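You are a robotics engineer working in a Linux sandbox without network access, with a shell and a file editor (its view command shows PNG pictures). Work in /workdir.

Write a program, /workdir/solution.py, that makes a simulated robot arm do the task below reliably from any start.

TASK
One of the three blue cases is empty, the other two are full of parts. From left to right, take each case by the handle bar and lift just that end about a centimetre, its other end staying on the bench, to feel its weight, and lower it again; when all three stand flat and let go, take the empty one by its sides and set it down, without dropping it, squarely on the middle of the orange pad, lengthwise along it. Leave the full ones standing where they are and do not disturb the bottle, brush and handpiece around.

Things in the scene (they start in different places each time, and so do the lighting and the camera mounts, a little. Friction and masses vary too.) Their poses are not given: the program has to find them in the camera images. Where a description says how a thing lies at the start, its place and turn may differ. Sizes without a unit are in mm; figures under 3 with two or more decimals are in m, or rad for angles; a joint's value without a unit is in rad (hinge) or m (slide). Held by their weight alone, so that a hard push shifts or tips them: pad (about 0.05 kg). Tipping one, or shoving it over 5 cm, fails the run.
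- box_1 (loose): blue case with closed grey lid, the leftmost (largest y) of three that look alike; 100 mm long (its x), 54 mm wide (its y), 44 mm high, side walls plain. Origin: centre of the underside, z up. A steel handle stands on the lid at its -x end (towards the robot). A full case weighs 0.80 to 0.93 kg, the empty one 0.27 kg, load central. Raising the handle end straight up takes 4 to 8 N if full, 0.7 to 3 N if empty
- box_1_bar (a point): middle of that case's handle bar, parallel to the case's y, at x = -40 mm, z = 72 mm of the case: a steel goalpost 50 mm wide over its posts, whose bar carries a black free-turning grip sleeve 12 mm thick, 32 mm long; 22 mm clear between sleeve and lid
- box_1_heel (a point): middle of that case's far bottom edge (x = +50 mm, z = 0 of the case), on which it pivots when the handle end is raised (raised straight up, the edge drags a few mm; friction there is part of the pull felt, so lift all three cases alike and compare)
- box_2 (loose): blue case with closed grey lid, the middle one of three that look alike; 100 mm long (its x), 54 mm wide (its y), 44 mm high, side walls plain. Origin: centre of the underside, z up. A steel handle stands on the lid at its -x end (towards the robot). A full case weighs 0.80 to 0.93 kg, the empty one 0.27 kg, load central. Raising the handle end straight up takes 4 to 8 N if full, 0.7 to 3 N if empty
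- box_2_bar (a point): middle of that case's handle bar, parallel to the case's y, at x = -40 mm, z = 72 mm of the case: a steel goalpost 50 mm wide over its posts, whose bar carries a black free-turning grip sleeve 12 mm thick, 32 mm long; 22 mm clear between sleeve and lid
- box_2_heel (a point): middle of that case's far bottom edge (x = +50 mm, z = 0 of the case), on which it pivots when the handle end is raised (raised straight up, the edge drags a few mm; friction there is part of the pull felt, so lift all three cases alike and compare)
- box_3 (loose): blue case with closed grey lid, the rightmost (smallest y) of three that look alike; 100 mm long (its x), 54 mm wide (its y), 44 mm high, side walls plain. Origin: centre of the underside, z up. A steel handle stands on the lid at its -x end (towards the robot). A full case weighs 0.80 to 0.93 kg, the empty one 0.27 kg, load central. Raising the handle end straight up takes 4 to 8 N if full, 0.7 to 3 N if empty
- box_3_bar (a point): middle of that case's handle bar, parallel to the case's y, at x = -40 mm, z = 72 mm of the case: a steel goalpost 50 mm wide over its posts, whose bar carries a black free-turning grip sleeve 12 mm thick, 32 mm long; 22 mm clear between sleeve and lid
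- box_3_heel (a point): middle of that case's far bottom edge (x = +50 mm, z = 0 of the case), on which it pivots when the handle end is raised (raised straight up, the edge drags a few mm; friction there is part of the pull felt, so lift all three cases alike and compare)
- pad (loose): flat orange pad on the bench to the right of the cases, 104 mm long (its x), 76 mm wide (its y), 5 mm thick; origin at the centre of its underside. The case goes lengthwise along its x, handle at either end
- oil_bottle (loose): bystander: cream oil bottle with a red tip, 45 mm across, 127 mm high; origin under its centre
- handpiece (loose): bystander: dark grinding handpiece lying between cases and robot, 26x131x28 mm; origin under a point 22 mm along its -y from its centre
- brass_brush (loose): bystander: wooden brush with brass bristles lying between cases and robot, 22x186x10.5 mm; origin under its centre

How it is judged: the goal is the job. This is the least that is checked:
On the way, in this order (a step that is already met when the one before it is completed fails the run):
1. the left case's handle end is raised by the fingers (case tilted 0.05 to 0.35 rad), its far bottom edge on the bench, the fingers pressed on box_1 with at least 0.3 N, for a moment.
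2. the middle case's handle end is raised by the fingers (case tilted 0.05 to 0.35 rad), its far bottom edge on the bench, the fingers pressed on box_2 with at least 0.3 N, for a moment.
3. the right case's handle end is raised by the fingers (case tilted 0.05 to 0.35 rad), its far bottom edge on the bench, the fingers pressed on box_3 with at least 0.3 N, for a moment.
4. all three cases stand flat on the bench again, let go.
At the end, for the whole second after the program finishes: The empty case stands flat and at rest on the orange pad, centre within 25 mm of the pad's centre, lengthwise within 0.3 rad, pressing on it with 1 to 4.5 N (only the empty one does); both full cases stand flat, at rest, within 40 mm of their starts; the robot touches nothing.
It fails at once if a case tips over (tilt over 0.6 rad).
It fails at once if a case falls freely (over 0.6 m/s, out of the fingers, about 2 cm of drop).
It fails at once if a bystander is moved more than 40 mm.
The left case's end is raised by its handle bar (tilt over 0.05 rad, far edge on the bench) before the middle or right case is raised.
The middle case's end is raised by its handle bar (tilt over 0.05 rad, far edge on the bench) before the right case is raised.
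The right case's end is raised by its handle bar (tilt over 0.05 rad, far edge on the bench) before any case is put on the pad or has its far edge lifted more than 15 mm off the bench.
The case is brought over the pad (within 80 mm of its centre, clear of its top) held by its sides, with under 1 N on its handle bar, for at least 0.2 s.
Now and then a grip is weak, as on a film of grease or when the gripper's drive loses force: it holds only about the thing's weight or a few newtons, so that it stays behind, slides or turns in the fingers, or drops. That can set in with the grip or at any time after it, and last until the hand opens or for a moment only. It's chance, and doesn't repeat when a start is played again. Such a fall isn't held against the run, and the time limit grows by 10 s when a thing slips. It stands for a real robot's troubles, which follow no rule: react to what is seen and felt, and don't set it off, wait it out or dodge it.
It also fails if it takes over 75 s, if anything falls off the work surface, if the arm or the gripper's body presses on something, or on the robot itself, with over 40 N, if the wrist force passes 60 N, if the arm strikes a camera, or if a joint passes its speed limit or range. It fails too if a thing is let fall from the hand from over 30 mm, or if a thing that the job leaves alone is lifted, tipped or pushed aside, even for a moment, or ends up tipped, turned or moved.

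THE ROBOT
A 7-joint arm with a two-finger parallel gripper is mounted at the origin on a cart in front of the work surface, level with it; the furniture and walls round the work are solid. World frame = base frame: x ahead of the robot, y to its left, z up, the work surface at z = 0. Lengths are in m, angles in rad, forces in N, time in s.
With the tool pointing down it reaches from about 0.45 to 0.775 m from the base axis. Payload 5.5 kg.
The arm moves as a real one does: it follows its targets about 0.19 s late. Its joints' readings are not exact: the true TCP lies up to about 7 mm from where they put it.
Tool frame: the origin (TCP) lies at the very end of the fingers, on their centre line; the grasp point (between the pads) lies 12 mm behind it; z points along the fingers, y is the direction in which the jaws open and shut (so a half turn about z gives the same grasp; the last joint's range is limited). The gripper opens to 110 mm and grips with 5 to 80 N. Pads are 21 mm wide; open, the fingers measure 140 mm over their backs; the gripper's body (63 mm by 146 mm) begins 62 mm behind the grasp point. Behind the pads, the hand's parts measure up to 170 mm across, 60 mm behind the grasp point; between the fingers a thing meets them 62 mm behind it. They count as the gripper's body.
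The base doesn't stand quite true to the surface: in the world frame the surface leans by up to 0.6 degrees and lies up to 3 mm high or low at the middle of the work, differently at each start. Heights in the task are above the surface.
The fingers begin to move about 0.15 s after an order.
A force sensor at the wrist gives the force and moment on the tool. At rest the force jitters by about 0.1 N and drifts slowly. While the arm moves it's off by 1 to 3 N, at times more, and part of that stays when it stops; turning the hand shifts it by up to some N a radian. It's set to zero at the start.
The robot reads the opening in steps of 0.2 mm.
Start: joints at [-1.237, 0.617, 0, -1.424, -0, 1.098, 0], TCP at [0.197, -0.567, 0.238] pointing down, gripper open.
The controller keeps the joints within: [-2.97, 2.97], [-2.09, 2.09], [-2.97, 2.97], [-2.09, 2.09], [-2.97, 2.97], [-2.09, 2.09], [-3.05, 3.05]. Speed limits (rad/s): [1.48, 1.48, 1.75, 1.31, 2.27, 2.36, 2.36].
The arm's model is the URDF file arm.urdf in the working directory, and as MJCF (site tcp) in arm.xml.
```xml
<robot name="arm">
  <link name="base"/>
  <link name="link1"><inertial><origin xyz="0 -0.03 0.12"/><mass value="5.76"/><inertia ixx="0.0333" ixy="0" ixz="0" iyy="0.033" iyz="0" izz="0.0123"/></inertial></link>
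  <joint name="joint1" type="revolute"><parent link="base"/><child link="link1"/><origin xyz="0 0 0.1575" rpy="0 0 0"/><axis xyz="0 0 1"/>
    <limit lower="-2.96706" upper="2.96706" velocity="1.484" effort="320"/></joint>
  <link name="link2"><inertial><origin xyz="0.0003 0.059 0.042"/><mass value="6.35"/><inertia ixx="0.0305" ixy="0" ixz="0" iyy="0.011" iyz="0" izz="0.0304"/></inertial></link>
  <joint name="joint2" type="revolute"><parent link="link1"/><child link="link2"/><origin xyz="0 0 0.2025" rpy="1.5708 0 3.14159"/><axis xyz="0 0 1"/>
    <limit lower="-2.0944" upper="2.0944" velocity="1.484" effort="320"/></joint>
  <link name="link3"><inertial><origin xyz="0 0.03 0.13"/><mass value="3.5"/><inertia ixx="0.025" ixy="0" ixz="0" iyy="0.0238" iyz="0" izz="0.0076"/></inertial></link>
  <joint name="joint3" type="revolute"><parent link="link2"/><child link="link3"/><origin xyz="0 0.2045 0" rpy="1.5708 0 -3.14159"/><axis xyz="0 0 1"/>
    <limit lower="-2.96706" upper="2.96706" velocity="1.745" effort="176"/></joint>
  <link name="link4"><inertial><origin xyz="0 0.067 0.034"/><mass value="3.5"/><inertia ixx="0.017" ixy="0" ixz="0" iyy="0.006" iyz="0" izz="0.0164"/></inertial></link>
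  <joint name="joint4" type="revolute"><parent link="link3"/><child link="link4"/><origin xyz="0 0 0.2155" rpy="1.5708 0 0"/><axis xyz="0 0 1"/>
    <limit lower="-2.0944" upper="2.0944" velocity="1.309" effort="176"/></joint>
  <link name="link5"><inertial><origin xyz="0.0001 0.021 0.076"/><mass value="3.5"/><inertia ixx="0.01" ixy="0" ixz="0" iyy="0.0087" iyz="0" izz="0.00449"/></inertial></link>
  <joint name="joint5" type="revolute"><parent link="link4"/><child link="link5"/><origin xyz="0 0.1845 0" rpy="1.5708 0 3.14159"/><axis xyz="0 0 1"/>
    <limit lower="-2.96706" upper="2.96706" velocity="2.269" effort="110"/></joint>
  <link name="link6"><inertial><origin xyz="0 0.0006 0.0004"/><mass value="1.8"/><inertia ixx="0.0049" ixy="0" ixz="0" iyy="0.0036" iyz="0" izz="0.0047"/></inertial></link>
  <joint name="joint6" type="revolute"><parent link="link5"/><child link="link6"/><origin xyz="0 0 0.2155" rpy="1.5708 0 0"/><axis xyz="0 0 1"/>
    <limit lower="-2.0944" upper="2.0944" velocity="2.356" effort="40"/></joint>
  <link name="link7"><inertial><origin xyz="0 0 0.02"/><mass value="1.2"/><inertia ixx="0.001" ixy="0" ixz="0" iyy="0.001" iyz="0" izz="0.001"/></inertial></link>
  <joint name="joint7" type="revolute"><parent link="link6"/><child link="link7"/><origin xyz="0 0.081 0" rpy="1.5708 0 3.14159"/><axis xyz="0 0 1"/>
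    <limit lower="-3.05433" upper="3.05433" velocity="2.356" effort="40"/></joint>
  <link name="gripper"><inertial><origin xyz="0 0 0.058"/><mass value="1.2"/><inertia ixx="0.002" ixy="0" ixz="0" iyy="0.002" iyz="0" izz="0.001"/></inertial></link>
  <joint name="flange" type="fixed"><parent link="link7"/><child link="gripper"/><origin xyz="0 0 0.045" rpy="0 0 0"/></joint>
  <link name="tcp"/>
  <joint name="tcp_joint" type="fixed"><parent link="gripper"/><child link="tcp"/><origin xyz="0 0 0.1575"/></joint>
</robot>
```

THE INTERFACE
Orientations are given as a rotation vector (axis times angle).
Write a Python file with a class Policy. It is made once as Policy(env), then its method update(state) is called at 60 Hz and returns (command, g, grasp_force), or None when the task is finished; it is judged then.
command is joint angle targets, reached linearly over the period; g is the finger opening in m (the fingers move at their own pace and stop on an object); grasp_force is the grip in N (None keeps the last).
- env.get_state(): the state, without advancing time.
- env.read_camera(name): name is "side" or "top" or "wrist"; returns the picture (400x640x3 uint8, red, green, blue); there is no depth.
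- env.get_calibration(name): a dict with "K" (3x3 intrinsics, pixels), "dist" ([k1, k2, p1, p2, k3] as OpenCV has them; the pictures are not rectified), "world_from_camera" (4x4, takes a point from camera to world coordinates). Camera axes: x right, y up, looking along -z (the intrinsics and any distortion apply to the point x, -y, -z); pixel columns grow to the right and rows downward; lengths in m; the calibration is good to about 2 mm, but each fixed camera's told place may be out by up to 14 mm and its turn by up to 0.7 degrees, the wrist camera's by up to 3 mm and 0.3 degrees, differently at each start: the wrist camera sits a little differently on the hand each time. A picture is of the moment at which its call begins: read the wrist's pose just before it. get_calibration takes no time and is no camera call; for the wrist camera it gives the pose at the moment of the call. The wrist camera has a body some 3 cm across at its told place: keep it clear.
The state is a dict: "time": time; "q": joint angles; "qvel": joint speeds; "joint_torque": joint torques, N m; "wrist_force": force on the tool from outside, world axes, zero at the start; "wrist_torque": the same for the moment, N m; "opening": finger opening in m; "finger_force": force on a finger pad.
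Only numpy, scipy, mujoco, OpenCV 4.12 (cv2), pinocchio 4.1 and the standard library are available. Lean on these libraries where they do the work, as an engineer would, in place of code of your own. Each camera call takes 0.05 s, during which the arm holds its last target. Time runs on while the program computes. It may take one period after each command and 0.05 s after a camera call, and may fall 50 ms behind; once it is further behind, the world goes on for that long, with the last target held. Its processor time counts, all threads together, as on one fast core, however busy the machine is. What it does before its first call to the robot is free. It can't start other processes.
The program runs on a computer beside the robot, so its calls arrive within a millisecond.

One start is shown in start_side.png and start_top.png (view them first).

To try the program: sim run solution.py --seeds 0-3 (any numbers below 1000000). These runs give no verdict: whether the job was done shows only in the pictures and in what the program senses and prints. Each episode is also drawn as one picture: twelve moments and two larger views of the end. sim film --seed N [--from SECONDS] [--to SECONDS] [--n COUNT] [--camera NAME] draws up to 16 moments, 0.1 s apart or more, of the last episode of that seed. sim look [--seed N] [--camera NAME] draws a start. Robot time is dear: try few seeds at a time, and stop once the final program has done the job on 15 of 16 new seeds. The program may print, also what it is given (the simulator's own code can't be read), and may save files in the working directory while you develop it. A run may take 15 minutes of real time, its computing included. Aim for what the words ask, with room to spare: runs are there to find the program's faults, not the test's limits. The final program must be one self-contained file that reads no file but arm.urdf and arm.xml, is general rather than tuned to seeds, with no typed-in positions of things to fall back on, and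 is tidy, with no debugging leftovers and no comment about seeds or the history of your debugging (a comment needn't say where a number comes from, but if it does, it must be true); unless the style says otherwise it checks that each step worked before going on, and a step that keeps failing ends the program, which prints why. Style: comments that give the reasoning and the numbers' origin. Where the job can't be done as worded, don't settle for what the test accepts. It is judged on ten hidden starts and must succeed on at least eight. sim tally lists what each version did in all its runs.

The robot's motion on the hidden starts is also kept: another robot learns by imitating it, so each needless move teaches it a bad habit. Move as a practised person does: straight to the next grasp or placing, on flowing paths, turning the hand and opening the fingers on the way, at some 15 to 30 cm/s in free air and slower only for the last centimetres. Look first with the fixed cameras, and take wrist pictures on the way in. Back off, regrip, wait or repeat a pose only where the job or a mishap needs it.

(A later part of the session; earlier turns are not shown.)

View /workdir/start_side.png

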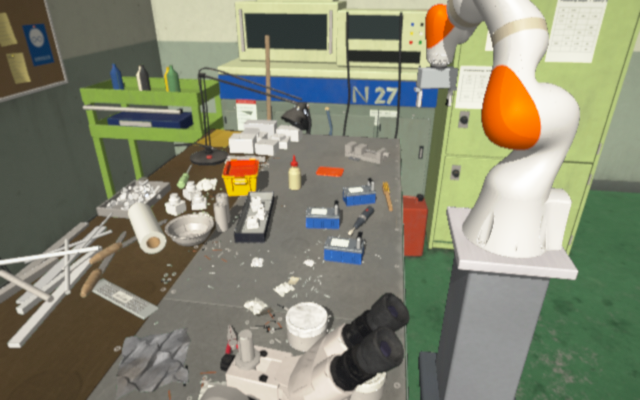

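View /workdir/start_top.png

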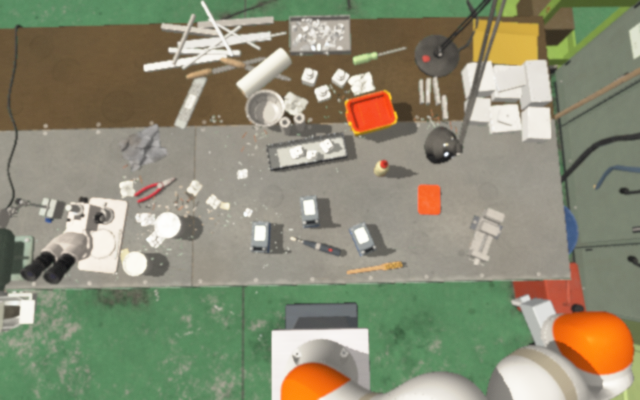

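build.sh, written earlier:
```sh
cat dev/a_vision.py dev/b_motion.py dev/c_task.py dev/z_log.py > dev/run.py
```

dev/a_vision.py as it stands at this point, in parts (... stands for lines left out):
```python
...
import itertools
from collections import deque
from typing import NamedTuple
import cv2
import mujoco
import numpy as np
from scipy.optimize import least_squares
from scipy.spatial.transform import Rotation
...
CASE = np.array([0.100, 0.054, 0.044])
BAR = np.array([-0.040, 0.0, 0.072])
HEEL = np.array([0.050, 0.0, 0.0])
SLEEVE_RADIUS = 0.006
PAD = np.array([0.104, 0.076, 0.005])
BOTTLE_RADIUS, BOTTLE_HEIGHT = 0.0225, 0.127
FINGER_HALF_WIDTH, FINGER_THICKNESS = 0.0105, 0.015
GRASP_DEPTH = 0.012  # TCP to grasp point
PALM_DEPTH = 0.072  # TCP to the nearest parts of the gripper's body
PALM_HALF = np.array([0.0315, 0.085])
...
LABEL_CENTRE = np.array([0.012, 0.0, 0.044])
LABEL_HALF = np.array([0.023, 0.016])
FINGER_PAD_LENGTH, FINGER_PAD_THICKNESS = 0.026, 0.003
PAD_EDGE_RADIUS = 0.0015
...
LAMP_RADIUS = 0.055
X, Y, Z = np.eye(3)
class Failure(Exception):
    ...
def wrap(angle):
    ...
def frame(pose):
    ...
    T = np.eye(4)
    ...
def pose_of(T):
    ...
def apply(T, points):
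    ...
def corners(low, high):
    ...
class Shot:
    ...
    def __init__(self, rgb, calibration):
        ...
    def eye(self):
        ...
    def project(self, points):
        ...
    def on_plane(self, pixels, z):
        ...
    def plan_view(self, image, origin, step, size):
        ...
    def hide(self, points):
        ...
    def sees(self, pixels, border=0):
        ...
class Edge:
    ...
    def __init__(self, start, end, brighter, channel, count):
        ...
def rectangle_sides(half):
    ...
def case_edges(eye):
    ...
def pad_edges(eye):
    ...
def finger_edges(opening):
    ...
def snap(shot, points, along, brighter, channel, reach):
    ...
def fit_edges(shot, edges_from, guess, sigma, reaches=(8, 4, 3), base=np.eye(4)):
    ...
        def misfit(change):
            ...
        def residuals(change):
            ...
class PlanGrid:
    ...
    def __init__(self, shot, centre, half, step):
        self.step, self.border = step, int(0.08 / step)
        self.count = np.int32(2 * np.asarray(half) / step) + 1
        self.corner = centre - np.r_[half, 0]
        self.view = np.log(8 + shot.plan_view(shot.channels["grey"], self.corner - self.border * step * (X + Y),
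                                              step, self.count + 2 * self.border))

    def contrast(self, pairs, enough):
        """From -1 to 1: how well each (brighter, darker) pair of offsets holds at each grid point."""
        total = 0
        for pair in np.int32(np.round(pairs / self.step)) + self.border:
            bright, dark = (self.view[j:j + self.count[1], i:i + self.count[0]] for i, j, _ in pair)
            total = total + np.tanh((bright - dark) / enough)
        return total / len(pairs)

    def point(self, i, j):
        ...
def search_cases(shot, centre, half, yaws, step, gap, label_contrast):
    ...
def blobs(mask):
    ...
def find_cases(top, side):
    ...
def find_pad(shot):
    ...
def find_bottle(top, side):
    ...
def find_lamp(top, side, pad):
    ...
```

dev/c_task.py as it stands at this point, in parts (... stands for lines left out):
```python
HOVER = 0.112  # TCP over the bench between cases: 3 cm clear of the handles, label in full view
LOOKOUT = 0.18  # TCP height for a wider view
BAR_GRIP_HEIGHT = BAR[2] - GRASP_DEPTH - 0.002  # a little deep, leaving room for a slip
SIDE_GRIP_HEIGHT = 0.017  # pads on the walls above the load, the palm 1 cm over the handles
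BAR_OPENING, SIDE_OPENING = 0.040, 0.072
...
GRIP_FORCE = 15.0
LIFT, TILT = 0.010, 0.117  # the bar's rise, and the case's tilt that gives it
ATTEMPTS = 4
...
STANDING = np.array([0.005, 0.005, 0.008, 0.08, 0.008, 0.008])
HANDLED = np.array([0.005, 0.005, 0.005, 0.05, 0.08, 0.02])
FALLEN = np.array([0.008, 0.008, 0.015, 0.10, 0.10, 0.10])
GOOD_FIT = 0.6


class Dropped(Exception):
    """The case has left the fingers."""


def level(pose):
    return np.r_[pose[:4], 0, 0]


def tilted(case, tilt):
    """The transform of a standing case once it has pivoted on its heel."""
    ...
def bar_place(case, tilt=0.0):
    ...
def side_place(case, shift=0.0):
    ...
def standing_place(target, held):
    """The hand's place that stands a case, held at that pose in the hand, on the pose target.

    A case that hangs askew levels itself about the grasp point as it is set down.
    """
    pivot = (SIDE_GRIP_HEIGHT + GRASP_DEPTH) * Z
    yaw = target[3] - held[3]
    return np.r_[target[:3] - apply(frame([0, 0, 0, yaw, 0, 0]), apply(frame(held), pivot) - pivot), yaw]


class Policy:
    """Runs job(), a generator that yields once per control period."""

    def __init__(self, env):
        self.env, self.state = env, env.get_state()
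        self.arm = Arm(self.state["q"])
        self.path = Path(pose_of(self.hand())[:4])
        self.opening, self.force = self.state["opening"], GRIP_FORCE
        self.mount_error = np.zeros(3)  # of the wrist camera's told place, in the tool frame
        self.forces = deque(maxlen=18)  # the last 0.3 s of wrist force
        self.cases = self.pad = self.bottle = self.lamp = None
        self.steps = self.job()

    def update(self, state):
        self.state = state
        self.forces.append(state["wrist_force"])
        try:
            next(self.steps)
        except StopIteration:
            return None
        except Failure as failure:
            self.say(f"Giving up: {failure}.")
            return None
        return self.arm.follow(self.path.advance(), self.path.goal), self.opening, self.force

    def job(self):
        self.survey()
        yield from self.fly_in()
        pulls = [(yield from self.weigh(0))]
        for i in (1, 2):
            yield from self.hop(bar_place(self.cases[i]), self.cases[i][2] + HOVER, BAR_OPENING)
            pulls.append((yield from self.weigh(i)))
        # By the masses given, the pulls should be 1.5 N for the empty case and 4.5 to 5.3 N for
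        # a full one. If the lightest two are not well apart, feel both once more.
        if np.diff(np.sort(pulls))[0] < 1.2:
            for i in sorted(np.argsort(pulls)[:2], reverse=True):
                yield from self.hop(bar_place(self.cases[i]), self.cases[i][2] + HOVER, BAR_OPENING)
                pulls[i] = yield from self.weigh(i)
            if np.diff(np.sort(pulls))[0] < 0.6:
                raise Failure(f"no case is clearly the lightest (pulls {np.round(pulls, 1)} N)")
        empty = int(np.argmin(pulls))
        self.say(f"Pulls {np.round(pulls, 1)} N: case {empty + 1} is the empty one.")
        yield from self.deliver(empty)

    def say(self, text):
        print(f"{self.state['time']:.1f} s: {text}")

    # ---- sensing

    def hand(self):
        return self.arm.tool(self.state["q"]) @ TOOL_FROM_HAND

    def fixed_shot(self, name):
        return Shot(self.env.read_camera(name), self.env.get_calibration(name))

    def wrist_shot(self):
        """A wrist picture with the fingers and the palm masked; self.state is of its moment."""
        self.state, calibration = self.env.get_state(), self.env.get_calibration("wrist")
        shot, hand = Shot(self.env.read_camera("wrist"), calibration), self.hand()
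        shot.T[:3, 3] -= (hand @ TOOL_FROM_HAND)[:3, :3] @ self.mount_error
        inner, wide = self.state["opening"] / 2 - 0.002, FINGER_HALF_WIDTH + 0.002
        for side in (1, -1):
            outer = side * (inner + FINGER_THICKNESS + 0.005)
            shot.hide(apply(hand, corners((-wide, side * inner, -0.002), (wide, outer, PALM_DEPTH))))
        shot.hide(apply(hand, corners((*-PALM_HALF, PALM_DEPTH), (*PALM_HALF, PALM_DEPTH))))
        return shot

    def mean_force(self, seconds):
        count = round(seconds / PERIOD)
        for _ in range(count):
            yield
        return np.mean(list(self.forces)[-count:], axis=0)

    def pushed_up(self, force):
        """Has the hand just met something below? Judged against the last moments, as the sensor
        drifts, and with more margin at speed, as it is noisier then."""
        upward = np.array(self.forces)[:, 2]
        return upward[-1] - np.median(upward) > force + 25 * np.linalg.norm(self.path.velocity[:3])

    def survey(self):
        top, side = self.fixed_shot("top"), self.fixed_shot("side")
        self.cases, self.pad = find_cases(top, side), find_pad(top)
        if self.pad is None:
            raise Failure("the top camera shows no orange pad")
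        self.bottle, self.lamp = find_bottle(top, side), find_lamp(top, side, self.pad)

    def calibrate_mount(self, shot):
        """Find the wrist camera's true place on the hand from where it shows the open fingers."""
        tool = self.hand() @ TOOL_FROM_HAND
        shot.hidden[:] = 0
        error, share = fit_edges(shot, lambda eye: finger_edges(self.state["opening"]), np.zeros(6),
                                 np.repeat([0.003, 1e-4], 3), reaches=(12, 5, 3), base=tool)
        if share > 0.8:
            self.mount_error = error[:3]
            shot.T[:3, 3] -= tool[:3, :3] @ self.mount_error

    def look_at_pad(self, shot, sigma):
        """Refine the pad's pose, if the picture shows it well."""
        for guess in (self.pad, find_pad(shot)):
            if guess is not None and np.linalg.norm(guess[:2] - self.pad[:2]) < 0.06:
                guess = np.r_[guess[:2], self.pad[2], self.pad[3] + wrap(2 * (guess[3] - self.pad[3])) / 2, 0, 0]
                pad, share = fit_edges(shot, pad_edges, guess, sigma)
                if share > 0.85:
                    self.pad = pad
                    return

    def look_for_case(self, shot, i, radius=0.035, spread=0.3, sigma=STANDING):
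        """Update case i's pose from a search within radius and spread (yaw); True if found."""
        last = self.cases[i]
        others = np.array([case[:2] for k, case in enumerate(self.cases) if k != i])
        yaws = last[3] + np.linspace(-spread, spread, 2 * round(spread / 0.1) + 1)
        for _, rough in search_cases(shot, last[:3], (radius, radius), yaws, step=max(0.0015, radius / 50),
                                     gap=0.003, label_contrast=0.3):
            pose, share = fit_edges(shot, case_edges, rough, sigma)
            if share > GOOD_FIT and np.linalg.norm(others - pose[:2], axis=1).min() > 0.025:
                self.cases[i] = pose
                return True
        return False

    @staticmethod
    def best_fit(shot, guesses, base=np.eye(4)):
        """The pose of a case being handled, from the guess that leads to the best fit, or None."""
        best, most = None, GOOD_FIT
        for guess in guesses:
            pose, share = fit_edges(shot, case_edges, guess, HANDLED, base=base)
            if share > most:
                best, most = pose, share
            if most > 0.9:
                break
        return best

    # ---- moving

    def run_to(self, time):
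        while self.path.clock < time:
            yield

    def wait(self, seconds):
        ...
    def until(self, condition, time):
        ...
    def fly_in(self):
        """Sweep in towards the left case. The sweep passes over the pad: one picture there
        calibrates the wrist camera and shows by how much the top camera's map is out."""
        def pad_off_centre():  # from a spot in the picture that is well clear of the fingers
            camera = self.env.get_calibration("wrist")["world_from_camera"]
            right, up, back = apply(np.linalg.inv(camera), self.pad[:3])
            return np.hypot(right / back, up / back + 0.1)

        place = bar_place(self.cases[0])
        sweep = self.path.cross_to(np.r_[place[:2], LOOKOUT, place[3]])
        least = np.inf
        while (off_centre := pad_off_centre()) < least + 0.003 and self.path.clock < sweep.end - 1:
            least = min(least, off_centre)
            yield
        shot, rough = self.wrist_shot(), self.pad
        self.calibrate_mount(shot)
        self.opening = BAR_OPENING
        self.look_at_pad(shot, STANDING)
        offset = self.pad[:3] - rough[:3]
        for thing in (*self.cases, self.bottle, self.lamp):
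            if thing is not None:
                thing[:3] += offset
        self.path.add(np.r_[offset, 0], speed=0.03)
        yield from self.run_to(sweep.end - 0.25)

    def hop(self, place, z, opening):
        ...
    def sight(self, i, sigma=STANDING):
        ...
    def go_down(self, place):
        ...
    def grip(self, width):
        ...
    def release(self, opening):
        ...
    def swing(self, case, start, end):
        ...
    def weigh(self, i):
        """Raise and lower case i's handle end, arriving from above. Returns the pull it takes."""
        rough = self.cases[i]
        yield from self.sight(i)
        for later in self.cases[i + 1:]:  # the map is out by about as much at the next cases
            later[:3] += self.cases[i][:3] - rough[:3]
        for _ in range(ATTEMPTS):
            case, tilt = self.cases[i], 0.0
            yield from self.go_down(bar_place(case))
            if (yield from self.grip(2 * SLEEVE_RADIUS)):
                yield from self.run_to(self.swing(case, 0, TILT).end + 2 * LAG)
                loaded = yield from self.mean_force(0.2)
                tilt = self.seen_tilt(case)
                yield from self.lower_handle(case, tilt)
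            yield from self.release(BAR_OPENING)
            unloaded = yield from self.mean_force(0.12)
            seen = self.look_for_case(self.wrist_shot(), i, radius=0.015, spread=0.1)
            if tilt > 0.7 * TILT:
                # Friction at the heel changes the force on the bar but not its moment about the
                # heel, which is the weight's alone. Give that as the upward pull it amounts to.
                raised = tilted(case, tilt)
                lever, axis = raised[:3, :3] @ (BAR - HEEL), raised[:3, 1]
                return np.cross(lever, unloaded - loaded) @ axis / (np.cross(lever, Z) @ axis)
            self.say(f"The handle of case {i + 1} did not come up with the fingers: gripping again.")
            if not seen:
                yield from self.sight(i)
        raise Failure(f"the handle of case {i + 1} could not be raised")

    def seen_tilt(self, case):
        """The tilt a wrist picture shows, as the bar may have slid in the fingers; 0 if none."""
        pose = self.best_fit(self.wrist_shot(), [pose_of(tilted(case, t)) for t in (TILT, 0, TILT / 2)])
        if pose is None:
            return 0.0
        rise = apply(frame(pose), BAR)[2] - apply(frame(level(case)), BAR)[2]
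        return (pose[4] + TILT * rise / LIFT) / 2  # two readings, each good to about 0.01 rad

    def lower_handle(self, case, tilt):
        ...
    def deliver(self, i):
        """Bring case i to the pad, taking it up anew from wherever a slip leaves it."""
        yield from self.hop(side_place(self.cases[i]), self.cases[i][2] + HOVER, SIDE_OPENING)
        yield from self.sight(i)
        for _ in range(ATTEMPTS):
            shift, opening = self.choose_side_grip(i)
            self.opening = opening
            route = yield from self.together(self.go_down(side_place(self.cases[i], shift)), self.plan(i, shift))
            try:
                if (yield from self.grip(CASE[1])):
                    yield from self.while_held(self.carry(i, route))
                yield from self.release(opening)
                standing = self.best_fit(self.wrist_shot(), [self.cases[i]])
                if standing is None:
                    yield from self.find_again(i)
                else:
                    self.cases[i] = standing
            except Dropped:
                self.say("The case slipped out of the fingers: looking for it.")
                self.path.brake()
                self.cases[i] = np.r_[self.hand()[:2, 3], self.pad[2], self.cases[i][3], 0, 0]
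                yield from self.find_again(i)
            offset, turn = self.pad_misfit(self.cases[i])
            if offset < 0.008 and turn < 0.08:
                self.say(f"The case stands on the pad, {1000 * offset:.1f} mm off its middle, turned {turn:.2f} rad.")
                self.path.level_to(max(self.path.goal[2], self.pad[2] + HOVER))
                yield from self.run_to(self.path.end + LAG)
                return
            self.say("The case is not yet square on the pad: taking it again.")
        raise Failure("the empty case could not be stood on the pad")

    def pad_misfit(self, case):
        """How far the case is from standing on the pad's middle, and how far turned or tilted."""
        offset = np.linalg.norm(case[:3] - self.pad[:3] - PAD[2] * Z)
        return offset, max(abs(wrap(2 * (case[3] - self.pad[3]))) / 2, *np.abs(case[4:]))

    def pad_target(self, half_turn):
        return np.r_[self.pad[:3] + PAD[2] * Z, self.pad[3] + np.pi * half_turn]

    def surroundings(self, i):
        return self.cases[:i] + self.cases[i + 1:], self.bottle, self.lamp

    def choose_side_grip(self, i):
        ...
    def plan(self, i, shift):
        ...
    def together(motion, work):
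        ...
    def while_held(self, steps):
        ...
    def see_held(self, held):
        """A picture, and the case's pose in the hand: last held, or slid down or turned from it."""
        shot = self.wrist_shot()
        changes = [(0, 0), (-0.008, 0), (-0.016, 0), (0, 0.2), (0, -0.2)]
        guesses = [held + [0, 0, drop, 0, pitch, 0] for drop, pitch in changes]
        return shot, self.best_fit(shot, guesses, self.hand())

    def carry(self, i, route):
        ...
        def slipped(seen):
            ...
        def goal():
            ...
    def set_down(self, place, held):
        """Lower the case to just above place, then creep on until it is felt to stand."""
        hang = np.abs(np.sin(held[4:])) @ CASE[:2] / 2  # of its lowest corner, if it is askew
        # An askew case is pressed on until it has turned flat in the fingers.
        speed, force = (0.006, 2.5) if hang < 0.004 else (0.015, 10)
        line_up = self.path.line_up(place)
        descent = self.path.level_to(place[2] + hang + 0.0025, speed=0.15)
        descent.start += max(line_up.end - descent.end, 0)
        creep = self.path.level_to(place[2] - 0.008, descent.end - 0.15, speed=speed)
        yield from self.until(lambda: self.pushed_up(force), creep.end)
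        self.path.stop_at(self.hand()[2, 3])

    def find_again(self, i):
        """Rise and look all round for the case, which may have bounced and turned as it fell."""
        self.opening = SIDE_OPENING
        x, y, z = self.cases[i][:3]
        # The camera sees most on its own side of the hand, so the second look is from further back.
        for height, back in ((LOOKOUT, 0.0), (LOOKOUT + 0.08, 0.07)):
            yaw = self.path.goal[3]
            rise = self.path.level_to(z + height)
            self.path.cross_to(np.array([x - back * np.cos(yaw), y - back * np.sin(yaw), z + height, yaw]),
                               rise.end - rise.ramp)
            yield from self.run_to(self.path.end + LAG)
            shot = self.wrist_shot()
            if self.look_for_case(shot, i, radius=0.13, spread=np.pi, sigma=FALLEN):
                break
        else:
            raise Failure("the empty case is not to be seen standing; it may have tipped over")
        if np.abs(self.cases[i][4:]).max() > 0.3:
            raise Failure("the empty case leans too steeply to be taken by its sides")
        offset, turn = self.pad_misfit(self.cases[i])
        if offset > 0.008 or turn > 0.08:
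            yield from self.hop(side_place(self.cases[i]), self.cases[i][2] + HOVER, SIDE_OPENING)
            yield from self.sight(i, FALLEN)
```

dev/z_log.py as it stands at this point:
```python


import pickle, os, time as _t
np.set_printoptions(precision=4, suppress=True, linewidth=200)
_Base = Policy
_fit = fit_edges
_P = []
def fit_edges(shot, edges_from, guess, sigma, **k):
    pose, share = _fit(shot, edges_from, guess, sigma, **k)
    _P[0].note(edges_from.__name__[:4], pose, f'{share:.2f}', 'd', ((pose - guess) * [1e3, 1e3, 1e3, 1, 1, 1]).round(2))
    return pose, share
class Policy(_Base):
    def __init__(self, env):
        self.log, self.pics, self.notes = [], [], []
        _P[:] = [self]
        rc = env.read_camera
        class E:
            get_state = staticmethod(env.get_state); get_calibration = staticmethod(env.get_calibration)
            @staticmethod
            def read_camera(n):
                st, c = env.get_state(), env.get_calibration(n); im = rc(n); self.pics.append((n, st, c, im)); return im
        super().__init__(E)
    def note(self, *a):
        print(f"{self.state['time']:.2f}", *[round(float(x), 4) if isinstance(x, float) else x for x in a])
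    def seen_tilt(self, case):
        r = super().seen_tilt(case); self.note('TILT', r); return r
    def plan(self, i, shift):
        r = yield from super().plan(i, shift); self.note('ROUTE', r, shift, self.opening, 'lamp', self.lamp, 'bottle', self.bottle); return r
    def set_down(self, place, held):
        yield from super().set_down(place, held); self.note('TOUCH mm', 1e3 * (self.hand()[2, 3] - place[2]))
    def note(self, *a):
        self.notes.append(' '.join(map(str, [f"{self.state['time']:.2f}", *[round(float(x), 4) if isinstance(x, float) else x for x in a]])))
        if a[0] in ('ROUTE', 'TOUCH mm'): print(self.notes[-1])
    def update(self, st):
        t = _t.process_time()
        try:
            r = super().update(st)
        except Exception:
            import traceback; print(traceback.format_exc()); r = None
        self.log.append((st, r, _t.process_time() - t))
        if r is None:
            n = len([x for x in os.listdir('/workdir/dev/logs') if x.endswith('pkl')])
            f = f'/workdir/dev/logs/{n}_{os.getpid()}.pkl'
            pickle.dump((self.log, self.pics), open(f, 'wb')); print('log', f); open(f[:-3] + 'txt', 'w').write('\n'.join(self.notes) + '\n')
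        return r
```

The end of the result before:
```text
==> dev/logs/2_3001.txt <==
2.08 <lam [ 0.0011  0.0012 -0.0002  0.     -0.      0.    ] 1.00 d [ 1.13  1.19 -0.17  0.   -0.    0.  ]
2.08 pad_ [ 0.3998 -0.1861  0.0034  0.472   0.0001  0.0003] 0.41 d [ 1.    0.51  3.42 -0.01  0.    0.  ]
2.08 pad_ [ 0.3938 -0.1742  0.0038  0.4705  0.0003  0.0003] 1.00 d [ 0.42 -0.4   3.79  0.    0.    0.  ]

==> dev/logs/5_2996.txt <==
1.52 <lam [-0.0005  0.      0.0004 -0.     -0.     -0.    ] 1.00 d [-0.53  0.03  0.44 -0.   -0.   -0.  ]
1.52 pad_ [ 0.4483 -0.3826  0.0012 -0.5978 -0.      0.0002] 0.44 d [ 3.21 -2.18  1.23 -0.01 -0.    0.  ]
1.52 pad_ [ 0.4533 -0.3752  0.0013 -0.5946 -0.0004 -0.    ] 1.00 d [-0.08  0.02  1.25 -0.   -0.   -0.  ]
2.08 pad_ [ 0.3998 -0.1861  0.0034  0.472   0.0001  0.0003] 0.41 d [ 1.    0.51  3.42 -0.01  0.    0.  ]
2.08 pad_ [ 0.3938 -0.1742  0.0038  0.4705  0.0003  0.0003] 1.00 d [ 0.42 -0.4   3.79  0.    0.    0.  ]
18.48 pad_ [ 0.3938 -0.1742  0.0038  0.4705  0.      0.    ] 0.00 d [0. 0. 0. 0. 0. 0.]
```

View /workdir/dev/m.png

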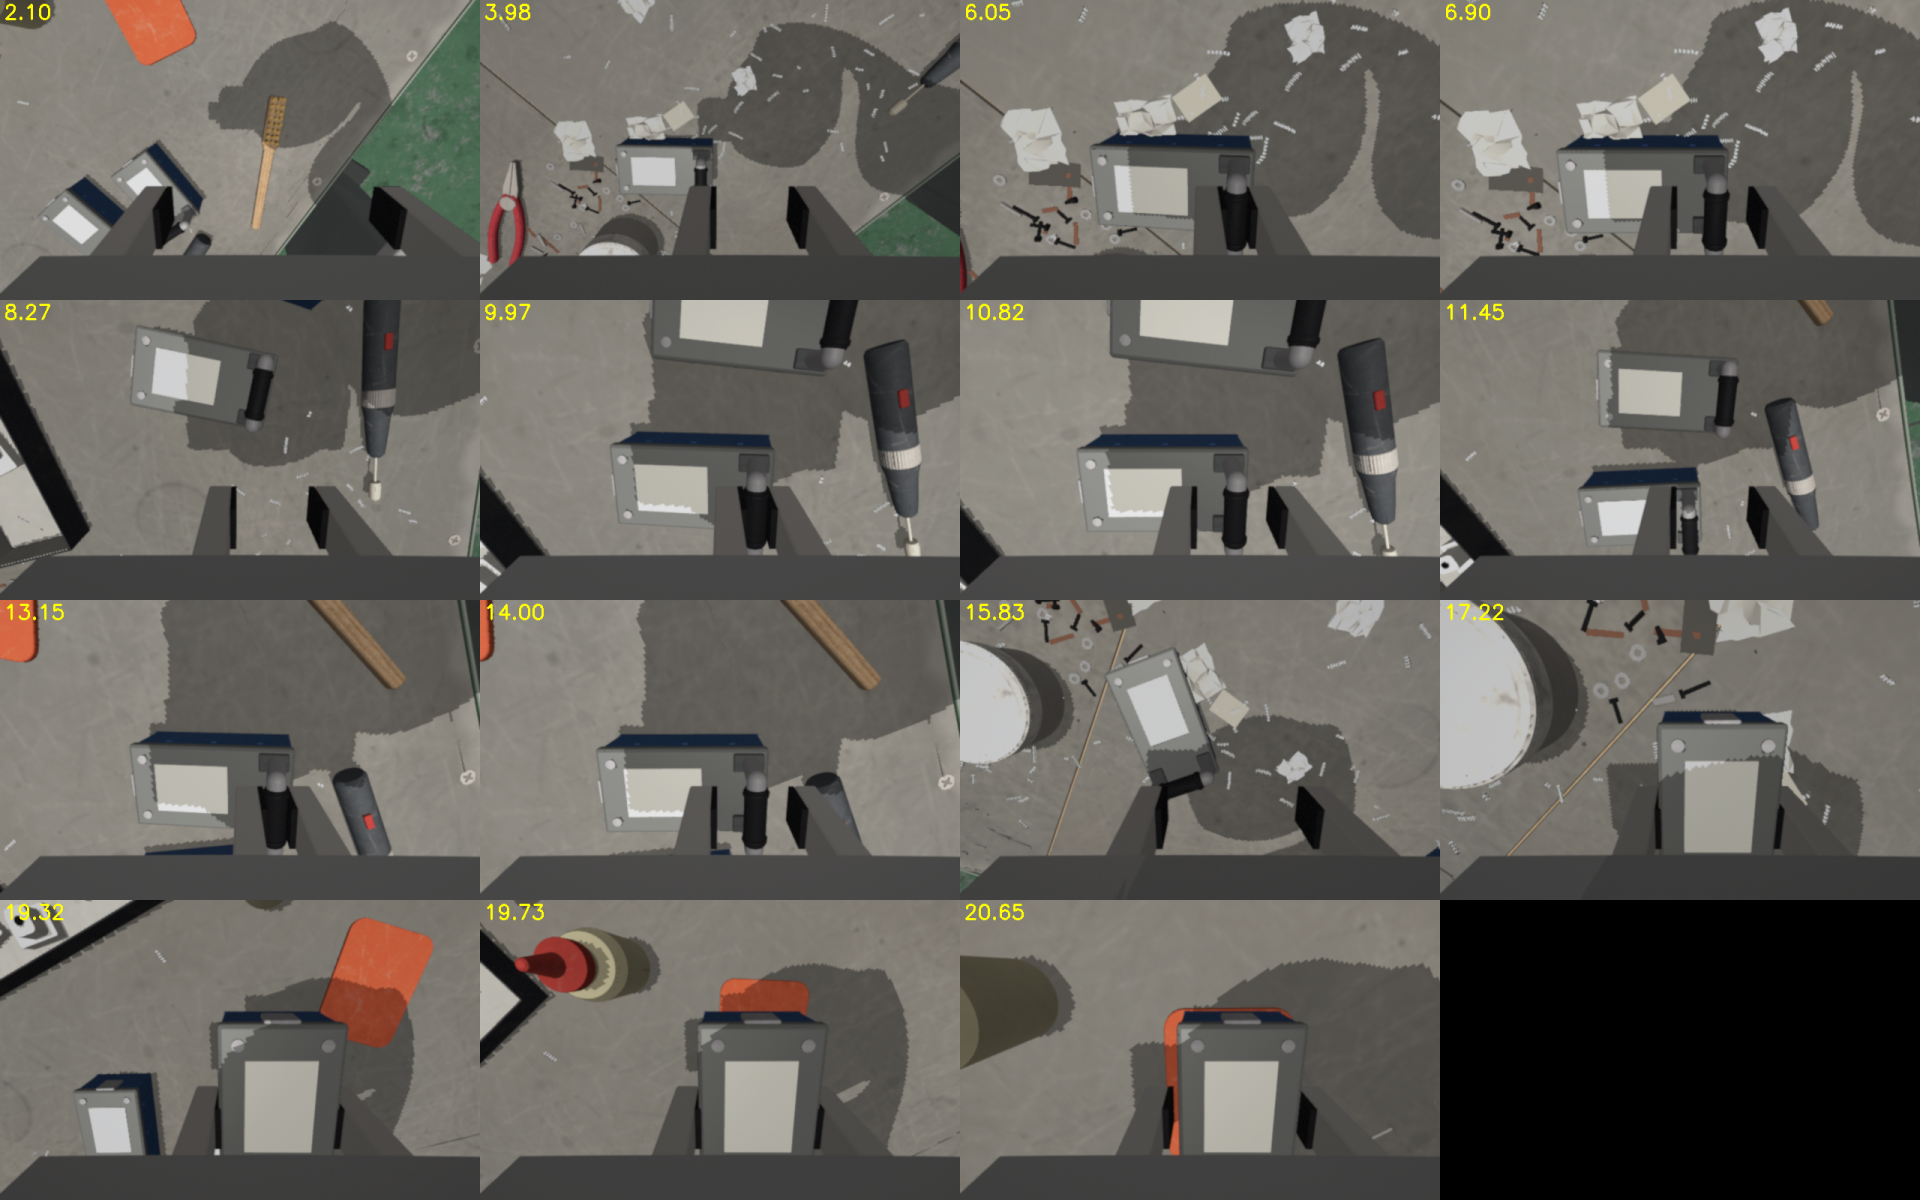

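```bash
cd /workdir; python3 - <<'E'
def sub(s,a,b):
    assert s.count(a)==1,(s.count(a),a); return s.replace(a,b)
s=open('dev/a_vision.py').read()
s=sub(s,'''        self.view = np.log(8 + shot.plan_view(shot.channels["grey"], self.corner - self.border * step * (X + Y),
                                              step, self.count + 2 * self.border))
''','''        image = np.where(shot.hidden, np.nan, np.log(8 + shot.channels["grey"]))
        self.view = shot.plan_view(image, self.corner - self.border * step * (X + Y), step,
                                   self.count + 2 * self.border)
''')
s=sub(s,'''        """From -1 to 1: how well each (brighter, darker) pair of offsets holds at each grid point."""''','''        """From -1 to 1: how well the (brighter, darker) pairs of offsets hold at each grid point.

        A pair hidden by the hand counts mildly in favour, so as not to push a match off its place.
        """''')
s=sub(s,"            total = total + np.tanh((bright - dark) / enough)\n","            mark = np.tanh((bright - dark) / enough)\n            total = total + np.where(np.isnan(mark), 0.28, mark)\n")
open('dev/a_vision.py','w').write(s)

s=open('dev/c_task.py').read()
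s=sub(s,"        self.cases = self.pad = self.bottle = self.lamp = None\n","        self.cases = self.pad = self.bottle = self.lamp = None\n        self.rough = []  # those of them whose place so far rests on the top camera\n")
s=sub(s,"find_lamp(top, side, self.pad)\n","""find_lamp(top, side, self.pad)
        self.rough = [thing for thing in (*self.cases, self.pad, self.bottle, self.lamp) if thing is not None]

    def correct_map(self, rough, true):
        \"\"\"The top camera is out by much the same everywhere: move the rest as this thing has moved.\"\"\"
        if any(thing is rough for thing in self.rough):
            self.rough = [thing for thing in self.rough if thing is not rough]
            for thing in self.rough:
                thing[:3] += true[:3] - rough[:3]
""")
s=sub(s,"                    self.pad = pad\n","                    self.correct_map(self.pad, pad)\n                    self.pad = pad\n")
a=s.index("    def look_for_case");b=s.index("    # ---- moving")
s=s[:a]+'''    def look_for_case(self, shot, i, radius=0.035, spread=0.3, sigma=STANDING):
        """Update case i's pose, sought within radius and spread (yaw) of the last; True if found."""
        last = self.cases[i]
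        others = np.array([case[:2] for k, case in enumerate(self.cases) if k != i])

        def guesses():
            yield last
            yaws = last[3] + np.linspace(-spread, spread, 2 * round(spread / 0.1) + 1)
            for _, rough in search_cases(shot, last[:3], (radius, radius), yaws, step=max(0.0015, radius / 50),
                                         gap=0.003, label_contrast=0.3):
                if np.linalg.norm(others - rough[:2], axis=1).min() > 0.025:
                    yield rough
                    if spread > np.pi / 2:  # the label looks the same after a half turn
                        yield np.r_[apply(frame(rough), 2 * LABEL_CENTRE * X), rough[3] + np.pi, 0, 0]

        pose = fit_case(shot, itertools.islice(guesses(), 7), sigma)
        if pose is not None:
            self.correct_map(last, pose)
            self.cases[i] = pose
        return pose is not None

'''+s[b:]
s=sub(s,"def level(pose):",'''def fit_case(shot, guesses, sigma=HANDLED, base=np.eye(4)):
    """A case's pose from the guess that leads to the best fit, or None if none fits well."""
    best, most = None, GOOD_FIT
    for guess in guesses:
        pose, share = fit_edges(shot, case_edges, guess, sigma, base=base)
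        if share > most:
            best, most = pose, share
        if most > 0.87:
            break
    return best


def level(pose):''')
s=s.replace("self.best_fit(shot, guesses, self.hand())","fit_case(shot, guesses, base=self.hand())").replace("self.best_fit(","fit_case(")
a=s.index("        def pad_off_centre");b=s.index("    def hop(")
s=s[:a]+'''        def pad_in_view():  # clear of the fingers, and as near the picture's middle as it will get
            camera = self.env.get_calibration("wrist")["world_from_camera"]
            right, up, back = apply(np.linalg.inv(camera), self.pad[:3])
            return -up / back > np.clip(abs(right / back) - 0.3, 0.12, 0.28)

        place = bar_place(self.cases[0])
        sweep = self.path.cross_to(np.r_[place[:2], LOOKOUT, place[3]])
        yield from self.until(pad_in_view, sweep.end - 1)
        shot = self.wrist_shot()
        self.calibrate_mount(shot)
        self.opening = BAR_OPENING
        self.look_at_pad(shot, STANDING)
        self.path.add((bar_place(self.cases[0]) - place) * [1, 1, 0, 0], speed=0.03)
        # The camera trails the hand here, so this case comes out from behind the fingers late:
        # the descent begins before the picture of it.
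        self.path.level_to(LOOKOUT - 0.035, sweep.end - 0.35)
        yield from self.run_to(sweep.end - 0.15)

'''+s[b:]
s=sub(s,'''        rough = self.cases[i]
        yield from self.sight(i)
        for later in self.cases[i + 1:]:  # the map is out by about as much at the next cases
            later[:3] += self.cases[i][:3] - rough[:3]
''','''        yield from self.sight(i)
''')
a=s.index("    def find_again")
s=s[:a]+'''    def find_again(self, i):
        """Look all round for the case, which may have bounced and turned, and get above it."""
        self.opening = SIDE_OPENING
        x, y, z = self.cases[i][:3]
        yaw = self.path.goal[3]
        # First from where the hand stops, then from higher up; the camera sees most on its own
        # side of the hand, so the last look is from further back.
        for height, back in ((None, 0.0), (LOOKOUT, 0.0), (LOOKOUT + 0.08, 0.07)):
            if height is not None:
                rise = self.path.level_to(z + height)
                self.path.cross_to(np.array([x - back * np.cos(yaw), y - back * np.sin(yaw), z + height, yaw]),
                                   rise.end - rise.ramp)
            yield from self.run_to(max(self.path.end, self.path.clock + 0.35) + LAG)  # it must be at rest
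            if self.look_for_case(self.wrist_shot(), i, radius=0.13, spread=np.pi, sigma=FALLEN):
                break
        else:
            raise Failure("the empty case is not to be seen standing; it may have tipped over")
        case = self.cases[i]
        if np.abs(case[4:]).max() > 0.3:
            raise Failure("the empty case leans too steeply to be taken by its sides")
        place = nearest_turn(side_place(case), self.path.goal)
        below = (np.abs(place - self.path.goal) < [0.035, 0.035, np.inf, 0.15]).all()
        if not (below or self.on_pad(case)):
            yield from self.hop(place, case[2] + HOVER, SIDE_OPENING)
            yield from self.sight(i, FALLEN)
'''
s=sub(s,'''            offset, turn = self.pad_misfit(self.cases[i])
            if offset < 0.008 and turn < 0.08:
                self.say(f"The case stands on the pad, {1000 * offset:.1f} mm off its middle, turned {turn:.2f} rad.")
                self.path.level_to(max(self.path.goal[2], self.pad[2] + HOVER))
''','''            if self.on_pad(self.cases[i]):
                offset, turn = self.pad_misfit(self.cases[i])
                self.say(f"The case stands on the pad, {1000 * offset:.1f} mm and {turn:.2f} rad from true.")
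                self.path.level_to(max(self.path.goal[2], self.pad[2] + PAD[2] + BAR[2] + 0.02))
''')
s=sub(s,"    def pad_target(",'''    def on_pad(self, case):
        offset, turn = self.pad_misfit(case)
        return offset < 0.008 and turn < 0.08

    def pad_target(''')
s=sub(s,"hang + 0.0025","hang + 0.003")
open('dev/c_task.py','w').write(s)
s=open('dev/z_log.py').read()
s=sub(s,"    def seen_tilt(","    def say(self, t):\n        super().say(t); self.note(t)\n    def seen_tilt(")
open('dev/z_log.py','w').write(s)
E
sh dev/build.sh; sim run dev/run.py --seeds 200-205
```

```text
seed 200: ran (24.34 s, 0.11 s of it while the program computed)
  peaks (forces smoothed over 0.04 s; joint_speed as a share of its limit): {'wrist_N': 7.89, 'joint_speed': 0.72}
  printed:
    14.9 s: The handle of case 3 did not come up with the fingers: gripping again.
    17.4 s: Pulls [5.2 5.1 1.7] N: case 3 is the empty one.
    18.89 ROUTE Route(half_turn=False, height=0.045, bow=0, wait=0.35) 0 0.072 lamp [ 0.7137 -0.3933  0.2022] bottle [ 0.7341 -0.2094  0.0122]
    22.06 TOUCH mm 0.5242
    22.3 s: The case stands on the pad, 0.9 mm and 0.01 rad from true.
    log /workdir/dev/logs/9_3166.pkl
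seed 201: ran (21.39 s, 0.07 s of it while the program computed)
  peaks (forces smoothed over 0.04 s; joint_speed as a share of its limit): {'wrist_N': 13.6, 'joint_speed': 0.47}
  printed:
    14.2 s: Pulls [5.4 2.3 5.1] N: case 2 is the empty one.
    15.61 ROUTE Route(half_turn=False, height=0.045, bow=-0.05, wait=0.35) 0 0.072 lamp [ 0.7093 -0.3814  0.2004] bottle [ 0.6561 -0.2248  0.0004]
    19.11 TOUCH mm 3.2135
    19.3 s: The case stands on the pad, 3.1 mm and 0.01 rad from true.
    log /workdir/dev/logs/6_3165.pkl
seed 202: ran (24.06 s, 0.09 s of it while the program computed)
  peaks (forces smoothed over 0.04 s; joint_speed as a share of its limit): {'wrist_N': 6.58, 'joint_speed': 0.46}
  printed:
    14.6 s: Pulls [1.9 4.9 5.5] N: case 1 is the empty one.
    17.43 ROUTE Route(half_turn=True, height=0.15, bow=0, wait=0.35) 0 0.072 lamp [ 0.7159 -0.3905  0.1909] bottle [ 0.6429 -0.2283  0.0009]
    21.77 TOUCH mm 1.3106
    22.0 s: The case stands on the pad, 1.0 mm and 0.00 rad from true.
    log /workdir/dev/logs/7_3168.pkl
seed 203: ran (23.42 s, 0.1 s of it while the program computed)
  peaks (forces smoothed over 0.04 s; joint_speed as a share of its limit): {'wrist_N': 6.07, 'joint_speed': 0.42}
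  printed:
    14.1 s: Pulls [1.9 5.3 4.9] N: case 1 is the empty one.
    16.15 ROUTE Route(half_turn=True, height=0.105, bow=0, wait=0.35) 0 0.072 lamp [ 0.7052 -0.3729  0.2377] bottle [ 0.6991 -0.1825  0.0077]
    21.13 TOUCH mm -0.3943
    21.4 s: The case stands on the pad, 1.4 mm and 0.01 rad from true.
    log /workdir/dev/logs/8_3169.pkl
seed 204: ran (23.05 s, 0.08 s of it while the program computed)
  peaks (forces smoothed over 0.04 s; joint_speed as a share of its limit): {'wrist_N': 8.15, 'joint_speed': 0.68}
  printed:
    14.1 s: Pulls [1.9 4.8 5.2] N: case 1 is the empty one.
    16.00 ROUTE Route(half_turn=False, height=0.105, bow=0, wait=0.35) 0 0.072 lamp [ 0.7117 -0.3792  0.2064] bottle [ 0.671  -0.1865  0.0064]
    20.77 TOUCH mm 0.5583
    21.0 s: The case stands on the pad, 0.6 mm and 0.00 rad from true.
    log /workdir/dev/logs/10_3197.pkl
seed 205: ran (21.38 s, 0.07 s of it while the program computed)
  peaks (forces smoothed over 0.04 s; joint_speed as a share of its limit): {'wrist_N': 6.67, 'joint_speed': 0.72}
  printed:
    13.7 s: Pulls [5.2 1.7 4.9] N: case 2 is the empty one.
    14.80 ROUTE Route(half_turn=False, height=0.105, bow=0, wait=0.35) 0 0.072 lamp [ 0.7167 -0.3827  0.1945] bottle [ 0.6883 -0.1753  0.0045]
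    19.10 TOUCH mm -0.104
    19.3 s: The case stands on the pad, 0.6 mm and 0.00 rad from true.
    log /workdir/dev/logs/11_3200.pkl
seed 200 drawn, picture: /workdir/pics/film_14_200.png
seed 201 drawn, picture: /workdir/pics/film_14_201.png
seed 202 drawn, picture: /workdir/pics/film_14_202.png
seed 203 drawn, picture: /workdir/pics/film_14_203.png
seed 204 drawn, picture: /workdir/pics/film_14_204.png
seed 205 drawn, picture: /workdir/pics/film_14_205.png
6 run
```

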